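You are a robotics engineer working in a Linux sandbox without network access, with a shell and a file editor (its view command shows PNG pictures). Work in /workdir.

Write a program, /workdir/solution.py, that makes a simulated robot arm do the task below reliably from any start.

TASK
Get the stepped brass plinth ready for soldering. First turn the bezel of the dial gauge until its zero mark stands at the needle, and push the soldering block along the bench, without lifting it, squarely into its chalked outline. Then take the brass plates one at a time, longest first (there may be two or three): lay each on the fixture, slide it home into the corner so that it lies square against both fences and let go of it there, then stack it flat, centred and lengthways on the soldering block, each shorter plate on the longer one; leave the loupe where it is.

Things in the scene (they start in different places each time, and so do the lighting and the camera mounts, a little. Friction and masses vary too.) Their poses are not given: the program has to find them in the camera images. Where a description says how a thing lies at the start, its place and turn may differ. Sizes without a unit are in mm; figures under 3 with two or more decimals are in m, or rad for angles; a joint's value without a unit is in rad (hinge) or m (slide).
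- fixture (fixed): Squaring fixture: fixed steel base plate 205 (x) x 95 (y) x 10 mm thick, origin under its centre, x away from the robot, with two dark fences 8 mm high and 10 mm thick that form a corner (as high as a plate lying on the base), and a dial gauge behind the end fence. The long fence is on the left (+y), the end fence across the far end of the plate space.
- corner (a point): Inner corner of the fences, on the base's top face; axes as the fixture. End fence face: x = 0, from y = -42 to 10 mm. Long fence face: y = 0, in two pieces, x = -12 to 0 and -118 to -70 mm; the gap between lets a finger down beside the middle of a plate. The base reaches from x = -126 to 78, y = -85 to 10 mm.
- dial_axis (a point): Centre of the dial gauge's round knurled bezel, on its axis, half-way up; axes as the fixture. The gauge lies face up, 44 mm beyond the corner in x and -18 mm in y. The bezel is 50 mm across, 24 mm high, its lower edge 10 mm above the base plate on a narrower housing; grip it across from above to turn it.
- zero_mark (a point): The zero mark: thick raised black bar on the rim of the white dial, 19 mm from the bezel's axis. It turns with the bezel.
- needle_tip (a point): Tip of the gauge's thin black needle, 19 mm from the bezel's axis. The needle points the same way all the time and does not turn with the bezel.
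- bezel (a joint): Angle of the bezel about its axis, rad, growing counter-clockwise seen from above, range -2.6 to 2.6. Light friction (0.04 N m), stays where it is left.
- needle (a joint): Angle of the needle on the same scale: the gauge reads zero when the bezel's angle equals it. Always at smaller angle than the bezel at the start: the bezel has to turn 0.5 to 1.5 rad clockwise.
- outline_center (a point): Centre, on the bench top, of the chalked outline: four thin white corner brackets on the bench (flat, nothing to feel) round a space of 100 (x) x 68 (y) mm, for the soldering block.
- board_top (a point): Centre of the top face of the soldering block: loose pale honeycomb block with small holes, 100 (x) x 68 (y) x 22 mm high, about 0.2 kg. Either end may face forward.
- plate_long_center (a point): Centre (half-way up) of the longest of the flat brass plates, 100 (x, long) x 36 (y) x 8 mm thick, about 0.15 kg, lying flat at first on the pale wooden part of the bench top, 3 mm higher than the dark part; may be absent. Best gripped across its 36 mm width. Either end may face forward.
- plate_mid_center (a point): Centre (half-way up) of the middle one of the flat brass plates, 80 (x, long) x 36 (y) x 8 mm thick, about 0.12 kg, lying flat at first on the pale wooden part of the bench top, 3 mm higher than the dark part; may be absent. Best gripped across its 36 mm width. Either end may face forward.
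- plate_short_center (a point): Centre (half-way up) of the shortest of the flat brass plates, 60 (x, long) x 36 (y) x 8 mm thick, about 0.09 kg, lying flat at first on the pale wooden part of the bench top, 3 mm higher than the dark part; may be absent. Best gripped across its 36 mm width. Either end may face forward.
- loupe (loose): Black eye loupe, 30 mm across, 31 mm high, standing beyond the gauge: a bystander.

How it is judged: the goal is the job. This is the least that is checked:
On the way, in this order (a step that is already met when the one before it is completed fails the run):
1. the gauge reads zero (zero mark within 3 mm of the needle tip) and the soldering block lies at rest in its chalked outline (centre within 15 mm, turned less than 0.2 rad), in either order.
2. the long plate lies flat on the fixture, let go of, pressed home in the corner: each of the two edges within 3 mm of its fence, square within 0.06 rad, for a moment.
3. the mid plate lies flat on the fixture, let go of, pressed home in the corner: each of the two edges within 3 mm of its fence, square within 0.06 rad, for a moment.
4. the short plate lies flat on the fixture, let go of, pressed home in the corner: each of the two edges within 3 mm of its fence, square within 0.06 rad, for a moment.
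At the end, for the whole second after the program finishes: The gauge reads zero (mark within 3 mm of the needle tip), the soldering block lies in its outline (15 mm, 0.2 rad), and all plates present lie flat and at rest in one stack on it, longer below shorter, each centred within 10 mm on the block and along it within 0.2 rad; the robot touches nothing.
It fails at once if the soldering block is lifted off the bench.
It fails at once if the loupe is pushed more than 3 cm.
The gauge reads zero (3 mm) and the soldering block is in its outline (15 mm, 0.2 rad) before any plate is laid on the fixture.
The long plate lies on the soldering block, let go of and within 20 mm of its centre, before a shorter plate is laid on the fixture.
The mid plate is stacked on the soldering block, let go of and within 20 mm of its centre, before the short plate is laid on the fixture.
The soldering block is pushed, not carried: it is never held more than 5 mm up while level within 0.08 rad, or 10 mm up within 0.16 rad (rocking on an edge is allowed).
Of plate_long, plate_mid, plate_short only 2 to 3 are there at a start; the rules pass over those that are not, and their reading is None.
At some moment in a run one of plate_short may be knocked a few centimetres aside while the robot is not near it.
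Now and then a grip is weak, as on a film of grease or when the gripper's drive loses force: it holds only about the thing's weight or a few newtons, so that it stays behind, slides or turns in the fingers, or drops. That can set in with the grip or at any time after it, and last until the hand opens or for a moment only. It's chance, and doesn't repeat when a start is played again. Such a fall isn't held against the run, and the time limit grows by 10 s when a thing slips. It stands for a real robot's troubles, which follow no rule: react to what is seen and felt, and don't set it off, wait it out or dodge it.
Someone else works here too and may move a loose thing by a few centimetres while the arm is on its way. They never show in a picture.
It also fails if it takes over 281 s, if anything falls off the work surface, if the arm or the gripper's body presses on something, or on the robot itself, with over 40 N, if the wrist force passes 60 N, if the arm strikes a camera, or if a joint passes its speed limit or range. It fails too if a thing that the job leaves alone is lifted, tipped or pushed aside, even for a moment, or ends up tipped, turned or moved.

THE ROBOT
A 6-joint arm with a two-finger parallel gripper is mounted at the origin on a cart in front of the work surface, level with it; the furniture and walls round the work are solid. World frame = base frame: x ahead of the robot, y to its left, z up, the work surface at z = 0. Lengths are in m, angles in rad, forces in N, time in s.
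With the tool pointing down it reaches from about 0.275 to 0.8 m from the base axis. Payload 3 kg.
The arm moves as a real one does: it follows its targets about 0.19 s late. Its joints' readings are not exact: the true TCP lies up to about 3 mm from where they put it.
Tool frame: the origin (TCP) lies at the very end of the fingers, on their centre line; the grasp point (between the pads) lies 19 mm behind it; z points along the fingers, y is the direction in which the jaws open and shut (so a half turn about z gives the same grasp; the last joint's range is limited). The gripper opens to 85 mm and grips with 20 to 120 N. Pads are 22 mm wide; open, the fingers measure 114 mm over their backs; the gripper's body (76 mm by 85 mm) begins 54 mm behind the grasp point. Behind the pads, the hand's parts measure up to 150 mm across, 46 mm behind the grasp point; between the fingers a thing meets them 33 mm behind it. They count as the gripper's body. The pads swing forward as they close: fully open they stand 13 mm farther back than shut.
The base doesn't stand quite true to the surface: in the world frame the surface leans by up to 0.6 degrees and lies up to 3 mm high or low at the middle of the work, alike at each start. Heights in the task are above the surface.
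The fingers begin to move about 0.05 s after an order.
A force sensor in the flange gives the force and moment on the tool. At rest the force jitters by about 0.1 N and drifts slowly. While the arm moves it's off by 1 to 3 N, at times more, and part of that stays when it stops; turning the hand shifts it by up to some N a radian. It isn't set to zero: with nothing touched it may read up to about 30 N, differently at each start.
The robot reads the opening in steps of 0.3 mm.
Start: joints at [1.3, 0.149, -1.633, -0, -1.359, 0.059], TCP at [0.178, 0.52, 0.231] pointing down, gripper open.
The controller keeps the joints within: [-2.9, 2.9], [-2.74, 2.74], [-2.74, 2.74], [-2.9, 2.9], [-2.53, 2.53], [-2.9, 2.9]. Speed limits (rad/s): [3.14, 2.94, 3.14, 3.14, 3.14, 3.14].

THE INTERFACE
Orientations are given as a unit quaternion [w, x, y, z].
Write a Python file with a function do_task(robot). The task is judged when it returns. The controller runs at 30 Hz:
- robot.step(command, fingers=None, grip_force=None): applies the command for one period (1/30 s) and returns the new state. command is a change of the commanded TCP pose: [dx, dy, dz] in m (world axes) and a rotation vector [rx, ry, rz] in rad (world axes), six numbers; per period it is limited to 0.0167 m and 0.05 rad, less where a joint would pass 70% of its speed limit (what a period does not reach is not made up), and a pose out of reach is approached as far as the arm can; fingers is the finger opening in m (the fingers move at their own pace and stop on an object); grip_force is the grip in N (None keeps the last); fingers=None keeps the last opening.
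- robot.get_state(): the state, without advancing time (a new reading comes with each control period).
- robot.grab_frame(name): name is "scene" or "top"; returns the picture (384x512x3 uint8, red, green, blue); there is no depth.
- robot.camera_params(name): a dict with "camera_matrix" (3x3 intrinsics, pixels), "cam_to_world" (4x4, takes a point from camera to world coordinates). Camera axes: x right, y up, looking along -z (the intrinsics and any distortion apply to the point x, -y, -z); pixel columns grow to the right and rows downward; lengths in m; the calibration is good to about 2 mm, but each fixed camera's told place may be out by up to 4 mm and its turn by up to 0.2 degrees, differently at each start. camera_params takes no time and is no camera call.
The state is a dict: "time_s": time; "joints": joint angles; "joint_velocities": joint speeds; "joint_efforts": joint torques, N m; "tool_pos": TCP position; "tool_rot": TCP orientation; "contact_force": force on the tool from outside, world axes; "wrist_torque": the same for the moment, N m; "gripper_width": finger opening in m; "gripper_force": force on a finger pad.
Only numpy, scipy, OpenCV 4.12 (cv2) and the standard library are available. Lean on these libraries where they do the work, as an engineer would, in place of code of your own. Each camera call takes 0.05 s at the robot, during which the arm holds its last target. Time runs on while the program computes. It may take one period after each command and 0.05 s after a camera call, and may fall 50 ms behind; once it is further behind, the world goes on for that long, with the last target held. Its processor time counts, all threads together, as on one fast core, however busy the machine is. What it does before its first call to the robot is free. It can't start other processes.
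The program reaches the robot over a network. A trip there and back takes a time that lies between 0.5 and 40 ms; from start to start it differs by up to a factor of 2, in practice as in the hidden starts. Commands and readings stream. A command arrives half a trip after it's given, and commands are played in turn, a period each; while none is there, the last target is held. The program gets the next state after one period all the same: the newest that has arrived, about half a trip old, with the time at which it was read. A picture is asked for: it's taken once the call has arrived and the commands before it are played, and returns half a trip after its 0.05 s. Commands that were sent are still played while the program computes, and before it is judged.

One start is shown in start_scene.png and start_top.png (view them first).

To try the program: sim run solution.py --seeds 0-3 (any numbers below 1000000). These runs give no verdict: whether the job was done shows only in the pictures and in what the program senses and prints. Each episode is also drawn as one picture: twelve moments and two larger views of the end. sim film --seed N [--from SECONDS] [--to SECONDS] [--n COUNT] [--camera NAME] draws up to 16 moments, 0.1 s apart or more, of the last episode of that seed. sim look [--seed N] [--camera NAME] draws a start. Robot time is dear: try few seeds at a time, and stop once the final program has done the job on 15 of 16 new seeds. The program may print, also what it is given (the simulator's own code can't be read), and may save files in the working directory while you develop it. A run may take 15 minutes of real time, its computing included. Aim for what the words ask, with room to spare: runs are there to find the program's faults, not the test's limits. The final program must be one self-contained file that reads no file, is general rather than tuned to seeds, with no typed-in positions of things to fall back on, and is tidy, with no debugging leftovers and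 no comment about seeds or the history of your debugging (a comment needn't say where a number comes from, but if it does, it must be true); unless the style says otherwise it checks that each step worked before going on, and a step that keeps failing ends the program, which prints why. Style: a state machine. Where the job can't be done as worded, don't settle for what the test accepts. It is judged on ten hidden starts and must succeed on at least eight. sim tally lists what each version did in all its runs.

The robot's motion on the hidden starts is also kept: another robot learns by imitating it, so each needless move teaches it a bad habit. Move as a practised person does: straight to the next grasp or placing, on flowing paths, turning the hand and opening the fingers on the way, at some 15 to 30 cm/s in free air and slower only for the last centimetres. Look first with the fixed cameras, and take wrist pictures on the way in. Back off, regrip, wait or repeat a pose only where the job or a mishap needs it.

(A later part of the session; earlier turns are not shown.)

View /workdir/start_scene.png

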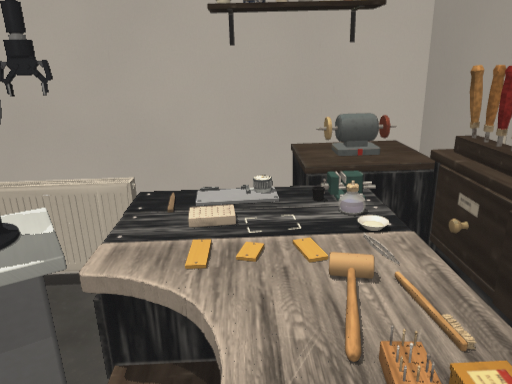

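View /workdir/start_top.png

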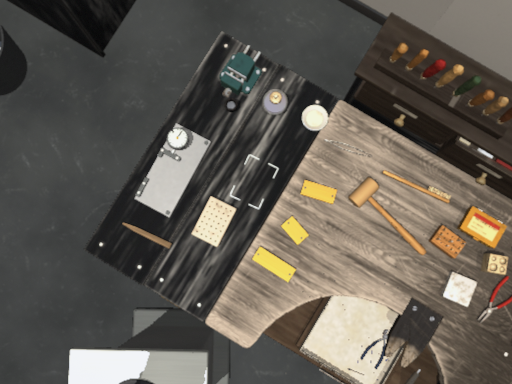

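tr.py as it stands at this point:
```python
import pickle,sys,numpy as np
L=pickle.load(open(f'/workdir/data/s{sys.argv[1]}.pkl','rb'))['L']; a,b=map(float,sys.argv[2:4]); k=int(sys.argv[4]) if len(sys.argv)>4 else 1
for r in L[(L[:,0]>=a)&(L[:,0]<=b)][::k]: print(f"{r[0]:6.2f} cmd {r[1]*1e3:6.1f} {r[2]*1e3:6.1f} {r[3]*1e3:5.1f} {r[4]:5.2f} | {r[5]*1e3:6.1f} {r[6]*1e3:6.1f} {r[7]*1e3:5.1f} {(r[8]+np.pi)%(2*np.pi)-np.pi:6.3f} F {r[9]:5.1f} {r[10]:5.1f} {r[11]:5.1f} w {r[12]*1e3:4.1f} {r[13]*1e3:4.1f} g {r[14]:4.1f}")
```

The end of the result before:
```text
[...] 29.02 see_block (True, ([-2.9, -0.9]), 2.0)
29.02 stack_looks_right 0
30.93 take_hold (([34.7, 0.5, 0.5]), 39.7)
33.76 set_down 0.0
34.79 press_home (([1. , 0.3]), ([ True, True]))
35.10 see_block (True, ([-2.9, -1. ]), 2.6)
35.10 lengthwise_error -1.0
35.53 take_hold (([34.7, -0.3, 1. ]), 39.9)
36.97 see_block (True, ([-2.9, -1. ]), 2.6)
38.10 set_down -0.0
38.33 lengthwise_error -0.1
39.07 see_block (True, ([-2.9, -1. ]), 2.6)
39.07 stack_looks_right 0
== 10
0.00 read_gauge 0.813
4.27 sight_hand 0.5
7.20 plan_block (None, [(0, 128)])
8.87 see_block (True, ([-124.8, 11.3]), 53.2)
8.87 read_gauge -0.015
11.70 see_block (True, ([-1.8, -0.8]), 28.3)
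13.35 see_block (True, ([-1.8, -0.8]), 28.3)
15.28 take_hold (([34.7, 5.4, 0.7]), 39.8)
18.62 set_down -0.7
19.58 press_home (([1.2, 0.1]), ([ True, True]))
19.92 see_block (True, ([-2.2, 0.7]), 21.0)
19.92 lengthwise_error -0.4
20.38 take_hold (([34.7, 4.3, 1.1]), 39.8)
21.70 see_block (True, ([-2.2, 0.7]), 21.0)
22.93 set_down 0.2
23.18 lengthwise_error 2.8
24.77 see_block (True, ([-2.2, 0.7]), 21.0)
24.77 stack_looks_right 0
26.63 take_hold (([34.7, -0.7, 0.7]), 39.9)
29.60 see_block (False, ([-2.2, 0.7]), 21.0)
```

```bash
cd /workdir; python3 tr.py 7 26.9 27.6 1; echo; python3 tr.py 10 26.5 27.7 1; python3 - <<'E'
import pickle,numpy as np
for s in (8,9):
    L=pickle.load(open(f'data/s{s}.pkl','rb'))['L']; F=L[:,9:12]-np.median(L[:,9:12],0); n=np.linalg.norm(F,axis=1); print(s,[(round(float(L[i,0]),1),int(n[i])) for i in range(len(L)) if n[i]>25 and n[i]==n[max(i-20,0):i+20].max()])
E
cat > pb.py <<'E'
import pickle,sys,glob,numpy as np,cv2
exec(''.join(open(f).read() for f in sorted(glob.glob('src/*.py'))))
T=[]
for arg in sys.argv[1:]:
    s,a,b=arg.split(','); d=pickle.load(open(f'data/s{s}.pkl','rb'))
    w=World({p[0]:p[1] for p in d['P'][:2]},{n:Camera.from_params(c) for n,c in d['cams'].items()}); B=Box(*d['block'])
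    for n,im,s0,s1 in d['P']:
        if float(a)<=s1['time_s']<=float(b):
            v=View(im,w.cameras[n],Arm.hulls(None,[s0,s1])); w.bench.mark_ceramic(v); x0,y0=(v.camera.project(B.corners()).mean(0)-40).astype(int); S=6
            R=lambda a:cv2.resize(np.ascontiguousarray(a[y0:y0+80,x0:x0+80]),None,fx=S,fy=S,interpolation=0)
            o=R(im[...,::-1]); m=R(np.stack([v.material['ceramic'],v.material['ceramic'],np.maximum(v.material['ceramic'],.6*(1-v.uncovered['ceramic']))],-1)*255).astype(np.uint8)
            for q in (o,m): cv2.polylines(q,[cv2.convexHull(((v.camera.project(B.corners())-(x0,y0)+.5)*S).astype(np.int32))],True,(255,0,255),1)
            print(arg,n,agreement([v],'ceramic',B),silhouette_edges(v,'ceramic',B)[3]); T+= [o,m]
while len(T)%4: T.append(T[0]*0)
cv2.imwrite('v1.png',np.vstack([np.hstack(T[i:i+4]) for i in range(0,len(T),4)]))
E
python3 pb.py 10,29,30 8,27.5,27.7 8,33.2,33.3 9,35,35.2
```

View /workdir/v1.png

```text
 26.90 cmd  438.1 -345.4   7.0  0.81 |  437.4 -344.7   6.5  0.810 F   1.2  -6.5  17.0 w  0.0 35.3 g 18.8
 26.93 cmd  438.1 -345.4   7.0  0.81 |  437.5 -344.7   6.7  0.810 F   2.4  -9.1   2.8 w  0.0 34.7 g 39.5
 26.97 cmd  438.1 -345.4   7.0  0.81 |  437.5 -344.6   6.7  0.810 F   1.9  -6.9  -0.6 w  0.0 34.7 g 39.8
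 27.00 cmd  438.1 -345.4   7.0  0.81 |  437.6 -344.6   6.7  0.810 F   1.5  -7.7   0.5 w  0.0 34.7 g 39.9
 27.03 cmd  438.1 -345.4   7.9  0.81 |  437.6 -344.5   6.7  0.810 F   1.9  -7.3   1.0 w  0.0 34.7 g 39.9
 27.07 cmd  438.1 -345.4   8.8  0.81 |  437.6 -344.5   6.7  0.810 F   1.9  -7.6   0.7 w  0.0 34.7 g 39.9
 27.10 cmd  438.1 -345.4  11.0  0.81 |  437.6 -344.5   6.7  0.810 F   1.6  -7.5   0.5 w  0.0 34.7 g 39.9
 27.13 cmd  438.1 -345.4  14.1  0.81 |  437.6 -344.5   6.7  0.810 F   1.7  -7.0   0.5 w  0.0 34.7 g 39.9
 27.17 cmd  438.1 -345.4  18.0  0.81 |  437.6 -344.5   6.8  0.810 F   1.9  -6.6  -1.3 w  0.0 35.3 g 15.9
 27.20 cmd  438.1 -345.2  22.9  0.81 |  437.5 -344.5   7.3  0.810 F   2.2  -7.5  -1.4 w  0.0 35.3 g 16.1
 27.23 cmd  438.2 -344.7  28.6  0.81 |  437.2 -344.3   8.2  0.810 F   3.2  -7.2  -1.4 w  0.0 35.6 g 13.7
 27.27 cmd  438.5 -343.5  35.0  0.80 |  436.9 -344.0   9.7  0.810 F   2.6  -7.5  -1.9 w  0.0 35.6 g 12.9
 27.30 cmd  439.1 -341.2  42.0  0.79 |  436.4 -343.7  11.9  0.810 F   2.8  -7.2  -1.6 w  0.0 35.6 g 10.2
 27.33 cmd  439.9 -337.8  48.3  0.77 |  435.9 -343.4  14.8  0.810 F   2.3  -6.5  -0.4 w  0.0 33.8 g  0.0
 27.37 cmd  440.9 -333.4  53.8  0.75 |  435.4 -343.0  18.4  0.809 F   2.3  -7.6  -0.9 w  0.0 28.2 g  0.0
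 27.40 cmd  440.9 -333.4  53.8  0.75 |  435.0 -342.7  23.1  0.803 F   2.2  -6.6  -0.3 w 38.2 23.0 g  0.0
 27.43 cmd  440.9 -333.4  53.8  0.75 |  434.7 -342.5  28.6  0.793 F   1.6  -6.4  -1.2 w 38.2 17.8 g  0.0
 27.47 cmd  440.9 -333.4  53.8  0.75 |  434.9 -342.0  34.5  0.782 F   1.1  -6.6   0.2 w 38.2 18.7 g  0.0
 27.50 cmd  440.9 -333.4  53.8  0.75 |  435.4 -341.2  40.0  0.773 F   1.1  -5.5   0.7 w 38.2 23.3 g  0.0
 27.53 cmd  440.9 -333.4  53.8  0.75 |  436.1 -340.3  44.7  0.766 F   1.4  -7.1   1.1 w 38.2 28.2 g  0.0
 27.57 cmd  440.9 -333.4  53.8  0.75 |  436.9 -339.4  48.3  0.760 F   1.3  -6.5   1.1 w 38.2 33.5 g  0.0
 27.60 cmd  440.9 -333.4  53.8  0.75 |  437.6 -338.5  50.8  0.756 F   2.0  -6.9   1.5 w 38.2 37.5 g  0.0

 26.50 cmd  424.0 -346.4   7.1 -1.85 |  423.3 -345.4   6.4 -1.847 F   7.1   8.7   5.6 w  0.0 40.8 g  0.0
 26.53 cmd  424.0 -346.4   7.1 -1.85 |  423.4 -345.5   6.6 -1.847 F   9.6   8.4   6.1 w  0.0 37.1 g  0.2
 26.57 cmd  424.0 -346.4   7.1 -1.85 |  423.4 -345.5   6.8 -1.847 F   6.6  10.8  17.8 w  0.0 35.0 g 28.4
 26.60 cmd  424.0 -346.4   7.1 -1.85 |  423.4 -345.5   6.9 -1.847 F   8.7   8.5   6.6 w  0.0 34.7 g 39.7
 26.63 cmd  424.0 -346.4   7.1 -1.85 |  423.4 -345.5   7.0 -1.847 F   7.5   8.9   4.6 w  0.0 34.7 g 39.9
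 26.67 cmd  424.0 -346.4   8.1 -1.85 |  423.4 -345.5   6.9 -1.847 F   7.9   8.7   4.6 w  0.0 34.7 g 39.9
 26.70 cmd  424.0 -346.4   9.0 -1.85 |  423.4 -345.5   6.9 -1.847 F   7.0   8.5   4.8 w  0.0 34.7 g 39.9
 26.73 cmd  424.0 -346.4  11.1 -1.85 |  423.4 -345.5   6.9 -1.847 F   7.2   8.8   4.7 w  0.0 34.7 g 39.9
 26.77 cmd  424.0 -346.4  14.1 -1.85 |  423.4 -345.5   6.9 -1.847 F   7.4   8.9   5.3 w  0.0 34.7 g 39.9
 26.80 cmd  424.0 -346.4  18.1 -1.85 |  423.4 -345.5   7.0 -1.847 F   7.2   9.1   3.8 w  0.0 34.7 g 39.9
 26.83 cmd  424.0 -346.3  22.8 -1.85 |  423.4 -345.5   7.4 -1.847 F   6.8   8.7   4.5 w  0.0 35.3 g 20.9
 26.87 cmd  424.2 -345.8  28.5 -1.84 |  423.2 -345.3   8.2 -1.847 F   6.7   8.2   3.5 w  0.0 35.9 g  6.8
 26.90 cmd  424.6 -344.7  34.9 -1.84 |  422.9 -345.1   9.5 -1.847 F   7.5   7.6   4.3 w  0.0 35.9 g  4.3
 26.93 cmd  425.4 -342.5  41.8 -1.83 |  422.5 -344.8  11.5 -1.847 F   7.5   8.1   4.3 w  0.0 35.9 g  3.1
 26.97 cmd  426.7 -339.3  48.1 -1.81 |  422.1 -344.5  14.2 -1.847 F   6.0   8.8   4.8 w  0.0 35.0 g  0.0
 27.00 cmd  428.2 -335.2  53.5 -1.79 |  421.5 -344.1  17.6 -1.847 F   6.1   9.1   4.1 w  0.0 29.5 g  0.0
 27.03 cmd  428.2 -335.2  53.5 -1.79 |  421.1 -343.8  21.9 -1.847 F   6.5   7.7   5.4 w 39.5 24.3 g  0.0
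 27.07 cmd  428.2 -335.2  53.5 -1.79 |  420.9 -343.7  27.2 -1.843 F   6.9   8.0   5.3 w 39.5 18.7 g  0.0
 27.10 cmd  428.2 -335.2  53.5 -1.79 |  421.3 -343.4  33.1 -1.837 F   6.7   7.9   4.9 w 39.5 17.5 g  0.0
 27.13 cmd  428.2 -335.2  53.5 -1.79 |  422.2 -342.7  38.9 -1.830 F   6.9   8.9   6.6 w 39.5 22.1 g  0.0
 27.17 cmd  428.2 -335.2  53.5 -1.79 |  423.4 -341.8  44.0 -1.823 F   7.8  10.3   8.1 w 39.5 27.0 g  0.0
 27.20 cmd  428.2 -335.2  53.5 -1.79 |  424.7 -340.9  48.0 -1.817 F   7.5   8.8   7.3 w 39.5 31.9 g  0.0
 27.23 cmd  428.2 -335.2  53.5 -1.79 |  425.8 -340.0  50.8 -1.812 F   7.9   9.6   6.3 w 39.5 36.8 g  0.0
 27.27 cmd  428.2 -335.2  54.4 -1.79 |  426.6 -339.2  52.6 -1.808 F   7.3   9.5   5.5 w 39.5 39.3 g  0.0
 27.30 cmd  428.2 -335.2  55.3 -1.79 |  427.0 -338.4  53.5 -1.805 F   7.5   9.3   6.5 w 39.5 39.3 g  0.0
 27.33 cmd  428.2 -335.2  57.4 -1.79 |  427.3 -337.6  53.8 -1.802 F   7.2   8.7   5.8 w 39.5 39.6 g  0.0
 27.37 cmd  428.2 -335.2  60.5 -1.79 |  427.4 -336.9  53.9 -1.800 F   6.8   9.0   5.6 w 39.5 39.6 g  0.0
 27.40 cmd  428.2 -335.2  64.4 -1.79 |  427.4 -336.3  54.0 -1.799 F   6.9   9.0   4.7 w 39.5 39.6 g  0.0
 27.43 cmd  428.3 -335.0  69.2 -1.79 |  427.2 -335.7  54.2 -1.797 F   6.8   9.2   5.3 w 39.5 39.6 g  0.0
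 27.47 cmd  428.5 -333.9  74.8 -1.79 |  427.0 -335.2  54.8 -1.796 F   7.1   9.7   5.2 w 39.5 39.6 g  0.0
 27.50 cmd  429.1 -331.7  80.3 -1.78 |  427.0 -334.9  56.1 -1.796 F   7.7   9.0   5.2 w 39.5 39.6 g  0.0
 27.53 cmd  429.9 -328.3  85.1 -1.77 |  427.0 -334.6  58.2 -1.795 F   6.9   9.3   4.9 w 39.5 39.6 g  0.0
 27.57 cmd  430.9 -323.8  89.3 -1.76 |  427.1 -334.4  61.2 -1.794 F   7.0   7.7   5.6 w 39.5 39.6 g  0.0
 27.60 cmd  432.3 -317.9  92.9 -1.74 |  427.4 -333.9  65.0 -1.792 F   6.7   8.9   4.5 w 39.5 39.6 g  0.0
 27.63 cmd  434.0 -310.8  95.8 -1.72 |  427.9 -333.1  69.3 -1.789 F   6.9   8.0   5.7 w 39.5 39.6 g  0.0
 27.67 cmd  436.0 -302.6  97.9 -1.69 |  428.5 -331.6  74.0 -1.783 F   6.5   7.7   6.1 w 39.5 39.6 g  0.0
 27.70 cmd  438.1 -293.8  99.2 -1.67 |  429.4 -329.3  78.8 -1.776 F   6.0   7.7   5.3 w 39.5 39.6 g  0.0
8 [(5.9, 53), (6.6, 43)]
9 [(7.0, 38), (24.4, 37), (35.5, 27)]
10,29,30 top 0.36231884057971014 69
10,29,30 scene 0.6595744680851063 47
8,27.5,27.7 scene 0.6923076923076923 26
8,33.2,33.3 scene 0.6666666666666666 27
9,35,35.2 top 1.0 68
9,35,35.2 scene 0.9318181818181818 44
```

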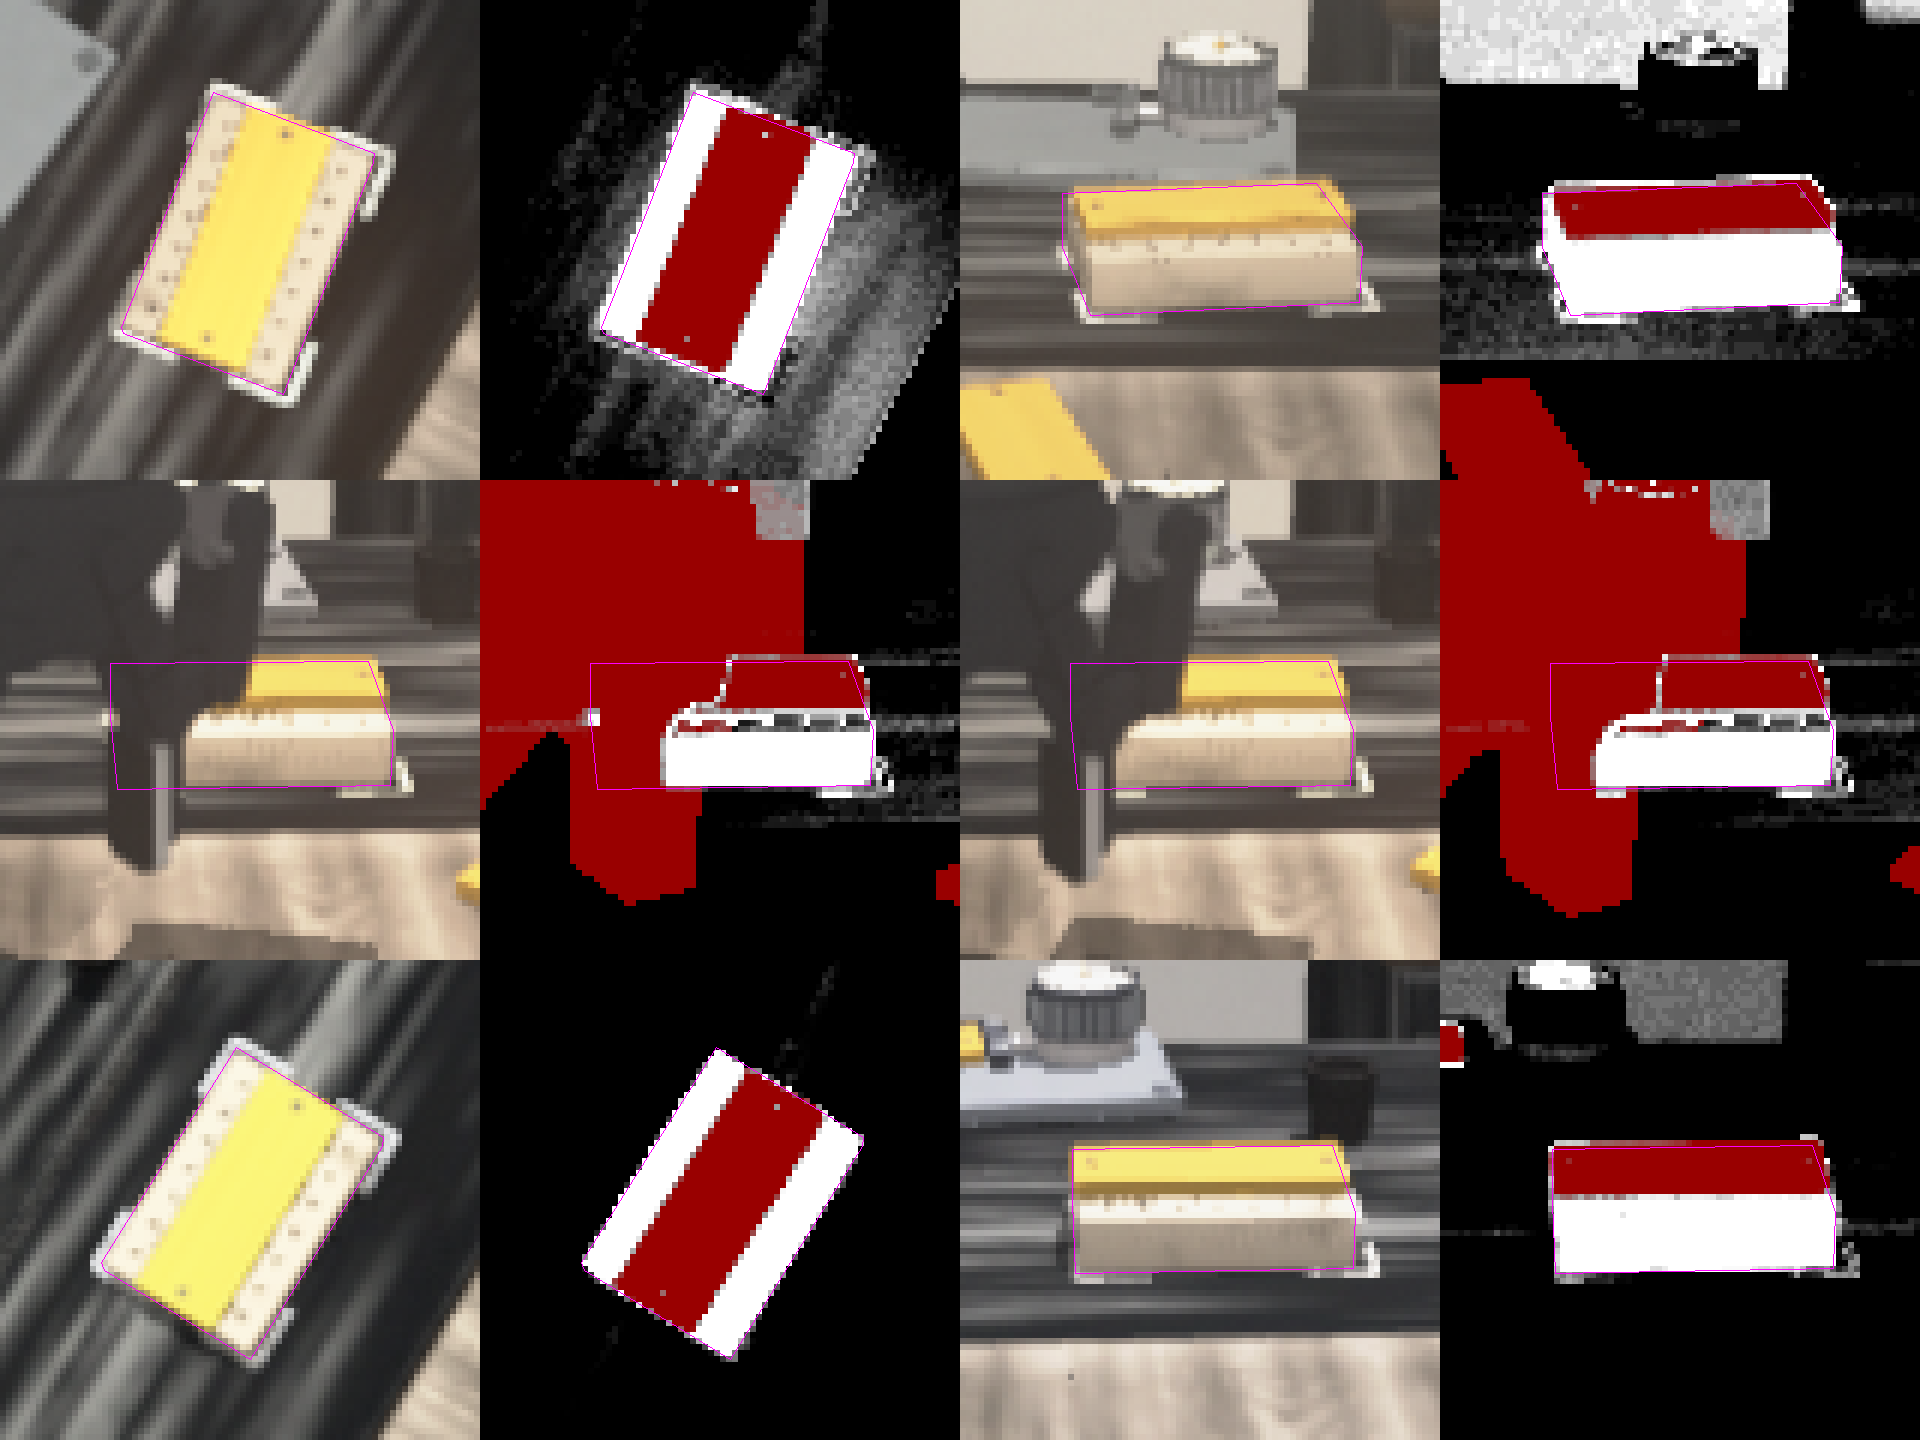

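```bash
cd /workdir; python3 tr.py 8 5.0 7.5 3; echo; python3 tr.py 9 5.0 7.3 3; echo;  python3 tr.py 9 23.5 24.8 2
```

```text
  5.02 cmd  656.3  -83.7  24.0 -0.10 |  657.2  -83.5  25.5 -0.104 F  -2.6   8.7   5.1 w 57.0 59.3 g  0.0
  5.12 cmd  656.3  -83.7  24.0 -0.10 |  657.0  -83.5  25.2 -0.104 F  -2.6   9.0   5.2 w 54.0 56.2 g  0.0
  5.22 cmd  656.5  -81.6  24.0 -0.10 |  657.0  -83.0  25.3 -0.104 F  -2.0  25.9  17.4 w 56.3 53.4 g  8.4
  5.32 cmd  656.5  -81.6  24.0 -0.10 |  656.8  -83.2  25.0 -0.105 F  -2.3   9.3   5.7 w 56.3 56.2 g  0.0
  5.42 cmd  656.5  -81.6  24.0 -0.10 |  656.6  -83.4  24.8 -0.107 F  -2.9   7.0   5.1 w 56.3 56.5 g  0.0
  5.52 cmd  656.5  -81.6  24.0 -0.10 |  656.5  -83.3  24.7 -0.108 F  -2.3   8.8   5.2 w 56.3 56.5 g  0.0
  5.62 cmd  656.5  -81.6  24.0 -0.10 |  656.4  -83.3  24.7 -0.108 F  -2.6   9.0   5.0 w 56.3 56.5 g  0.0
  5.72 cmd  656.5  -81.6  24.0 -0.10 |  656.4  -83.3  24.7 -0.108 F  -2.5   8.8   5.0 w 56.3 56.5 g  0.0
  5.82 cmd  656.5  -81.6  24.0 -0.10 |  656.4  -83.3  24.7 -0.108 F  -2.8   8.8   4.4 w  0.0 56.5 g  0.0
  5.92 cmd  656.5  -81.6  24.0 -0.10 |  657.0  -80.9  25.2 -0.105 F  -4.4  19.9  48.8 w  0.0 48.8 g 35.8
  6.02 cmd  656.5  -81.6  24.0 -0.11 |  657.0  -80.8  25.2 -0.105 F  -4.9  13.9  46.6 w  0.0 48.8 g 35.7
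  6.12 cmd  656.5  -81.5  24.0 -0.13 |  657.0  -80.8  25.2 -0.106 F  -4.6  14.6  46.3 w  0.0 48.8 g 35.7
  6.22 cmd  656.5  -81.5  24.0 -0.19 |  657.0  -80.8  25.2 -0.116 F  -5.3  14.8  46.0 w  0.0 48.8 g 35.7
  6.32 cmd  656.5  -81.4  24.0 -0.27 |  657.0  -80.8  25.2 -0.148 F  -3.9  17.3  46.0 w  0.0 48.8 g 35.7
  6.42 cmd  656.5  -81.3  24.0 -0.37 |  657.0  -80.8  25.2 -0.204 F  -3.9  17.5  46.2 w  0.0 48.8 g 35.8
  6.52 cmd  656.5  -81.2  24.0 -0.48 |  657.1  -80.7  25.2 -0.281 F  -2.5  20.2  46.1 w  0.0 48.8 g 35.8
  6.62 cmd  656.5  -81.1  24.0 -0.58 |  657.1  -80.6  25.2 -0.374 F  -0.8  25.3  45.6 w  0.0 48.8 g 35.8
  6.72 cmd  656.5  -80.9  24.0 -0.67 |  657.1  -80.6  25.2 -0.474 F   1.6  26.1  45.1 w  0.0 48.8 g 35.8
  6.82 cmd  656.5  -80.7  24.0 -0.73 |  657.2  -80.4  25.2 -0.570 F  -0.7  23.1  45.2 w  0.0 48.8 g 35.7
  6.92 cmd  656.5  -80.5  24.0 -0.77 |  657.3  -80.3  25.2 -0.654 F   1.0  23.4  44.9 w  0.0 48.8 g 35.7
  7.02 cmd  656.5  -80.4  24.0 -0.78 |  657.4  -80.3  25.2 -0.717 F   1.1  23.5  44.4 w  0.0 48.8 g 35.7
  7.12 cmd  656.5  -80.4  24.0 -0.78 |  657.4  -80.2  25.2 -0.754 F   0.6  23.4  45.0 w  0.0 48.8 g 35.7
  7.22 cmd  656.5  -80.4  24.0 -0.78 |  657.4  -80.2  25.2 -0.770 F   0.8  22.1  44.6 w  0.0 48.8 g 35.7
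  7.32 cmd  656.5  -80.4  24.0 -0.78 |  657.4  -80.2  25.2 -0.777 F   1.7  22.0  44.0 w 64.0 48.8 g 35.7
  7.42 cmd  656.5  -80.4  24.0 -0.78 |  656.5  -80.4  24.1 -0.779 F  -0.3  11.1   4.3 w 64.0 60.8 g  0.0

  5.00 cmd  630.4  -48.3  24.0  0.08 |  630.8  -49.7  25.0  0.077 F  -5.7  -4.9  -4.2 w 55.0 57.1 g  0.0
  5.10 cmd  630.4  -48.3  24.0  0.08 |  630.6  -49.7  24.9  0.077 F  -6.0  -4.5  -3.9 w 52.0 54.0 g  0.0
  5.20 cmd  630.4  -48.3  24.0  0.08 |  630.6  -49.6  24.8  0.077 F  -6.5  -4.8  -3.6 w 49.0 51.0 g  0.0
  5.30 cmd  630.4  -48.3  24.0  0.08 |  630.7  -50.0  25.0  0.076 F  -9.6 -15.1  16.9 w  0.0 48.8 g 39.0
  5.40 cmd  630.4  -48.3  24.0  0.08 |  630.7  -50.0  25.0  0.077 F  -9.6 -15.5  15.1 w  0.0 48.8 g 38.9
  5.50 cmd  630.4  -48.4  24.0  0.06 |  630.7  -50.0  25.0  0.076 F -10.0 -15.6  15.2 w  0.0 48.8 g 38.9
  5.60 cmd  630.4  -48.6  24.0  0.01 |  630.7  -50.0  25.0  0.067 F -10.0 -15.3  15.6 w  0.0 48.8 g 38.9
  5.70 cmd  630.4  -48.7  24.0 -0.06 |  630.7  -50.0  25.0  0.040 F  -9.5 -16.9  14.5 w  0.0 48.8 g 38.9
  5.80 cmd  630.4  -48.8  24.0 -0.15 |  630.7  -50.1  25.0 -0.008 F  -9.9 -15.6  14.1 w  0.0 48.8 g 38.9
  5.90 cmd  630.4  -48.9  24.0 -0.25 |  630.7  -50.2  25.0 -0.077 F -10.1 -16.3  13.3 w  0.0 48.8 g 38.9
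  6.00 cmd  630.3  -49.1  24.0 -0.37 |  630.7  -50.2  25.0 -0.164 F -11.2 -19.5  14.7 w  0.0 48.8 g 39.0
  6.10 cmd  630.3  -49.2  24.0 -0.48 |  630.6  -50.4  25.1 -0.264 F -11.9 -17.9  13.5 w  0.0 48.8 g 39.0
  6.20 cmd  630.2  -49.4  24.0 -0.60 |  630.6  -50.5  25.0 -0.374 F -13.9 -20.9  12.6 w  0.0 48.8 g 39.1
  6.30 cmd  630.2  -49.6  24.0 -0.71 |  630.5  -50.6  25.0 -0.487 F -16.7 -20.5  13.6 w  0.0 48.8 g 39.1
  6.40 cmd  630.0  -49.8  24.0 -0.80 |  630.5  -50.7  25.0 -0.598 F -19.4 -22.9  14.3 w  0.0 48.8 g 39.2
  6.50 cmd  629.9  -50.0  24.0 -0.88 |  630.4  -50.8  25.1 -0.701 F -19.9 -19.8  15.2 w  0.0 48.8 g 39.2
  6.60 cmd  629.7  -50.2  24.0 -0.93 |  630.4  -50.9  25.0 -0.791 F -23.2 -22.4  17.0 w  0.0 48.8 g 39.4
  6.70 cmd  629.5  -50.4  24.0 -0.96 |  630.3  -50.9  25.0 -0.864 F -22.3 -24.3  20.3 w  0.0 48.8 g 39.7
  6.80 cmd  629.3  -50.5  24.0 -0.97 |  630.3  -51.0  25.0 -0.915 F -24.5 -21.7  20.9 w  0.0 48.8 g 39.7
  6.90 cmd  629.3  -50.5  24.0 -0.97 |  630.2  -51.0  24.9 -0.944 F -21.6 -21.6  25.8 w  0.0 48.8 g 39.9
  7.00 cmd  629.3  -50.5  24.0 -0.97 |  630.2  -51.0  24.9 -0.956 F -23.0 -22.1  26.0 w  0.0 48.8 g 40.0
  7.10 cmd  629.3  -50.5  24.0 -0.97 |  630.2  -51.0  24.9 -0.961 F -22.5 -22.3  25.9 w 64.0 48.8 g 40.0
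  7.20 cmd  629.3  -50.5  24.0 -0.97 |  629.5  -50.4  23.8 -0.963 F  -8.6  -2.2  -4.1 w 64.0 61.7 g  0.0
  7.30 cmd  629.3  -50.5  27.9 -0.97 |  629.1  -50.5  23.5 -0.964 F  -9.4  -3.1  -4.6 w 64.0 63.9 g  0.0

 23.52 cmd  549.8  -12.3  11.8 -0.44 |  547.6  -11.8  11.8 -0.445 F -16.1 -12.7  -1.3 w  0.0 34.7 g 40.5
 23.58 cmd  550.0  -12.8  11.8 -0.44 |  547.7  -11.8  11.7 -0.445 F -18.4 -13.3   3.0 w  0.0 34.7 g 41.0
 23.65 cmd  547.7  -11.8  11.7 -0.44 |  547.7  -11.8  11.7 -0.445 F -20.1 -13.3   4.2 w  0.0 34.7 g 41.0
 23.72 cmd  547.7  -11.8  11.7 -0.44 |  547.7  -11.8  11.7 -0.445 F -20.1 -13.6   4.5 w  0.0 34.7 g 41.1
 23.78 cmd  547.7  -11.8  11.7 -0.44 |  547.7  -11.8  11.7 -0.445 F -20.3 -13.4   4.4 w 48.0 34.7 g 41.1
 23.85 cmd  547.7  -11.8  11.7 -0.44 |  547.9  -11.6  11.6 -0.444 F  -9.5  -5.8  -5.9 w 48.0 43.0 g  0.0
 24.06 cmd  547.7  -11.8  11.7 -0.44 |  548.9  -11.4  11.7 -0.444 F  -8.1  -5.1  -4.1 w 48.0 47.9 g  0.0
 24.12 cmd  547.7  -11.8  11.7 -0.44 |  549.0  -11.4  11.7 -0.444 F  -8.0  -5.2  -4.7 w 48.0 47.9 g  0.0
 24.19 cmd  547.7  -11.8  11.7 -0.44 |  549.0  -11.4  11.7 -0.444 F  -8.4  -5.3  -4.4 w 48.0 47.9 g  0.0
 24.26 cmd  547.7  -11.8  11.7 -0.44 |  549.1  -11.4  11.7 -0.444 F  -7.9  -5.2  -4.2 w  0.0 47.9 g  0.0
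 24.32 cmd  547.7  -11.8  11.7 -0.44 |  549.0  -11.4  11.6 -0.444 F  -7.5  -4.7  -4.1 w  0.0 44.5 g  0.0
 24.39 cmd  547.7  -11.8  11.7 -0.44 |  548.2  -12.1  11.5 -0.444 F -22.0 -20.9  26.0 w  0.0 35.0 g 28.7
 24.46 cmd  547.7  -11.8  11.7 -0.44 |  548.1  -12.2  11.8 -0.443 F  -7.4  -7.5  -5.9 w  0.0 34.7 g 40.3
 24.52 cmd  545.7  -12.6  13.6 -0.44 |  548.0  -12.2  11.8 -0.443 F  -7.4  -6.6  -6.1 w  0.0 34.7 g 40.3
 24.59 cmd  545.7  -12.6  16.5 -0.44 |  547.7  -12.1  11.9 -0.442 F  -7.7  -4.3  -6.1 w  0.0 34.7 g 40.3
 24.66 cmd  545.7  -12.6  23.3 -0.44 |  547.1  -12.2  12.7 -0.443 F  -8.1  -4.6  -5.2 w  0.0 34.7 g 40.3
 24.73 cmd  545.8  -13.3  33.5 -0.44 |  547.6  -12.1  14.9 -0.443 F  -7.4  -4.1  -6.2 w  0.0 34.7 g 40.3
 24.79 cmd  546.2  -17.4  45.9 -0.45 |  547.5  -12.1  19.2 -0.443 F  -8.7  -3.6  -6.2 w  0.0 34.7 g 40.3
```

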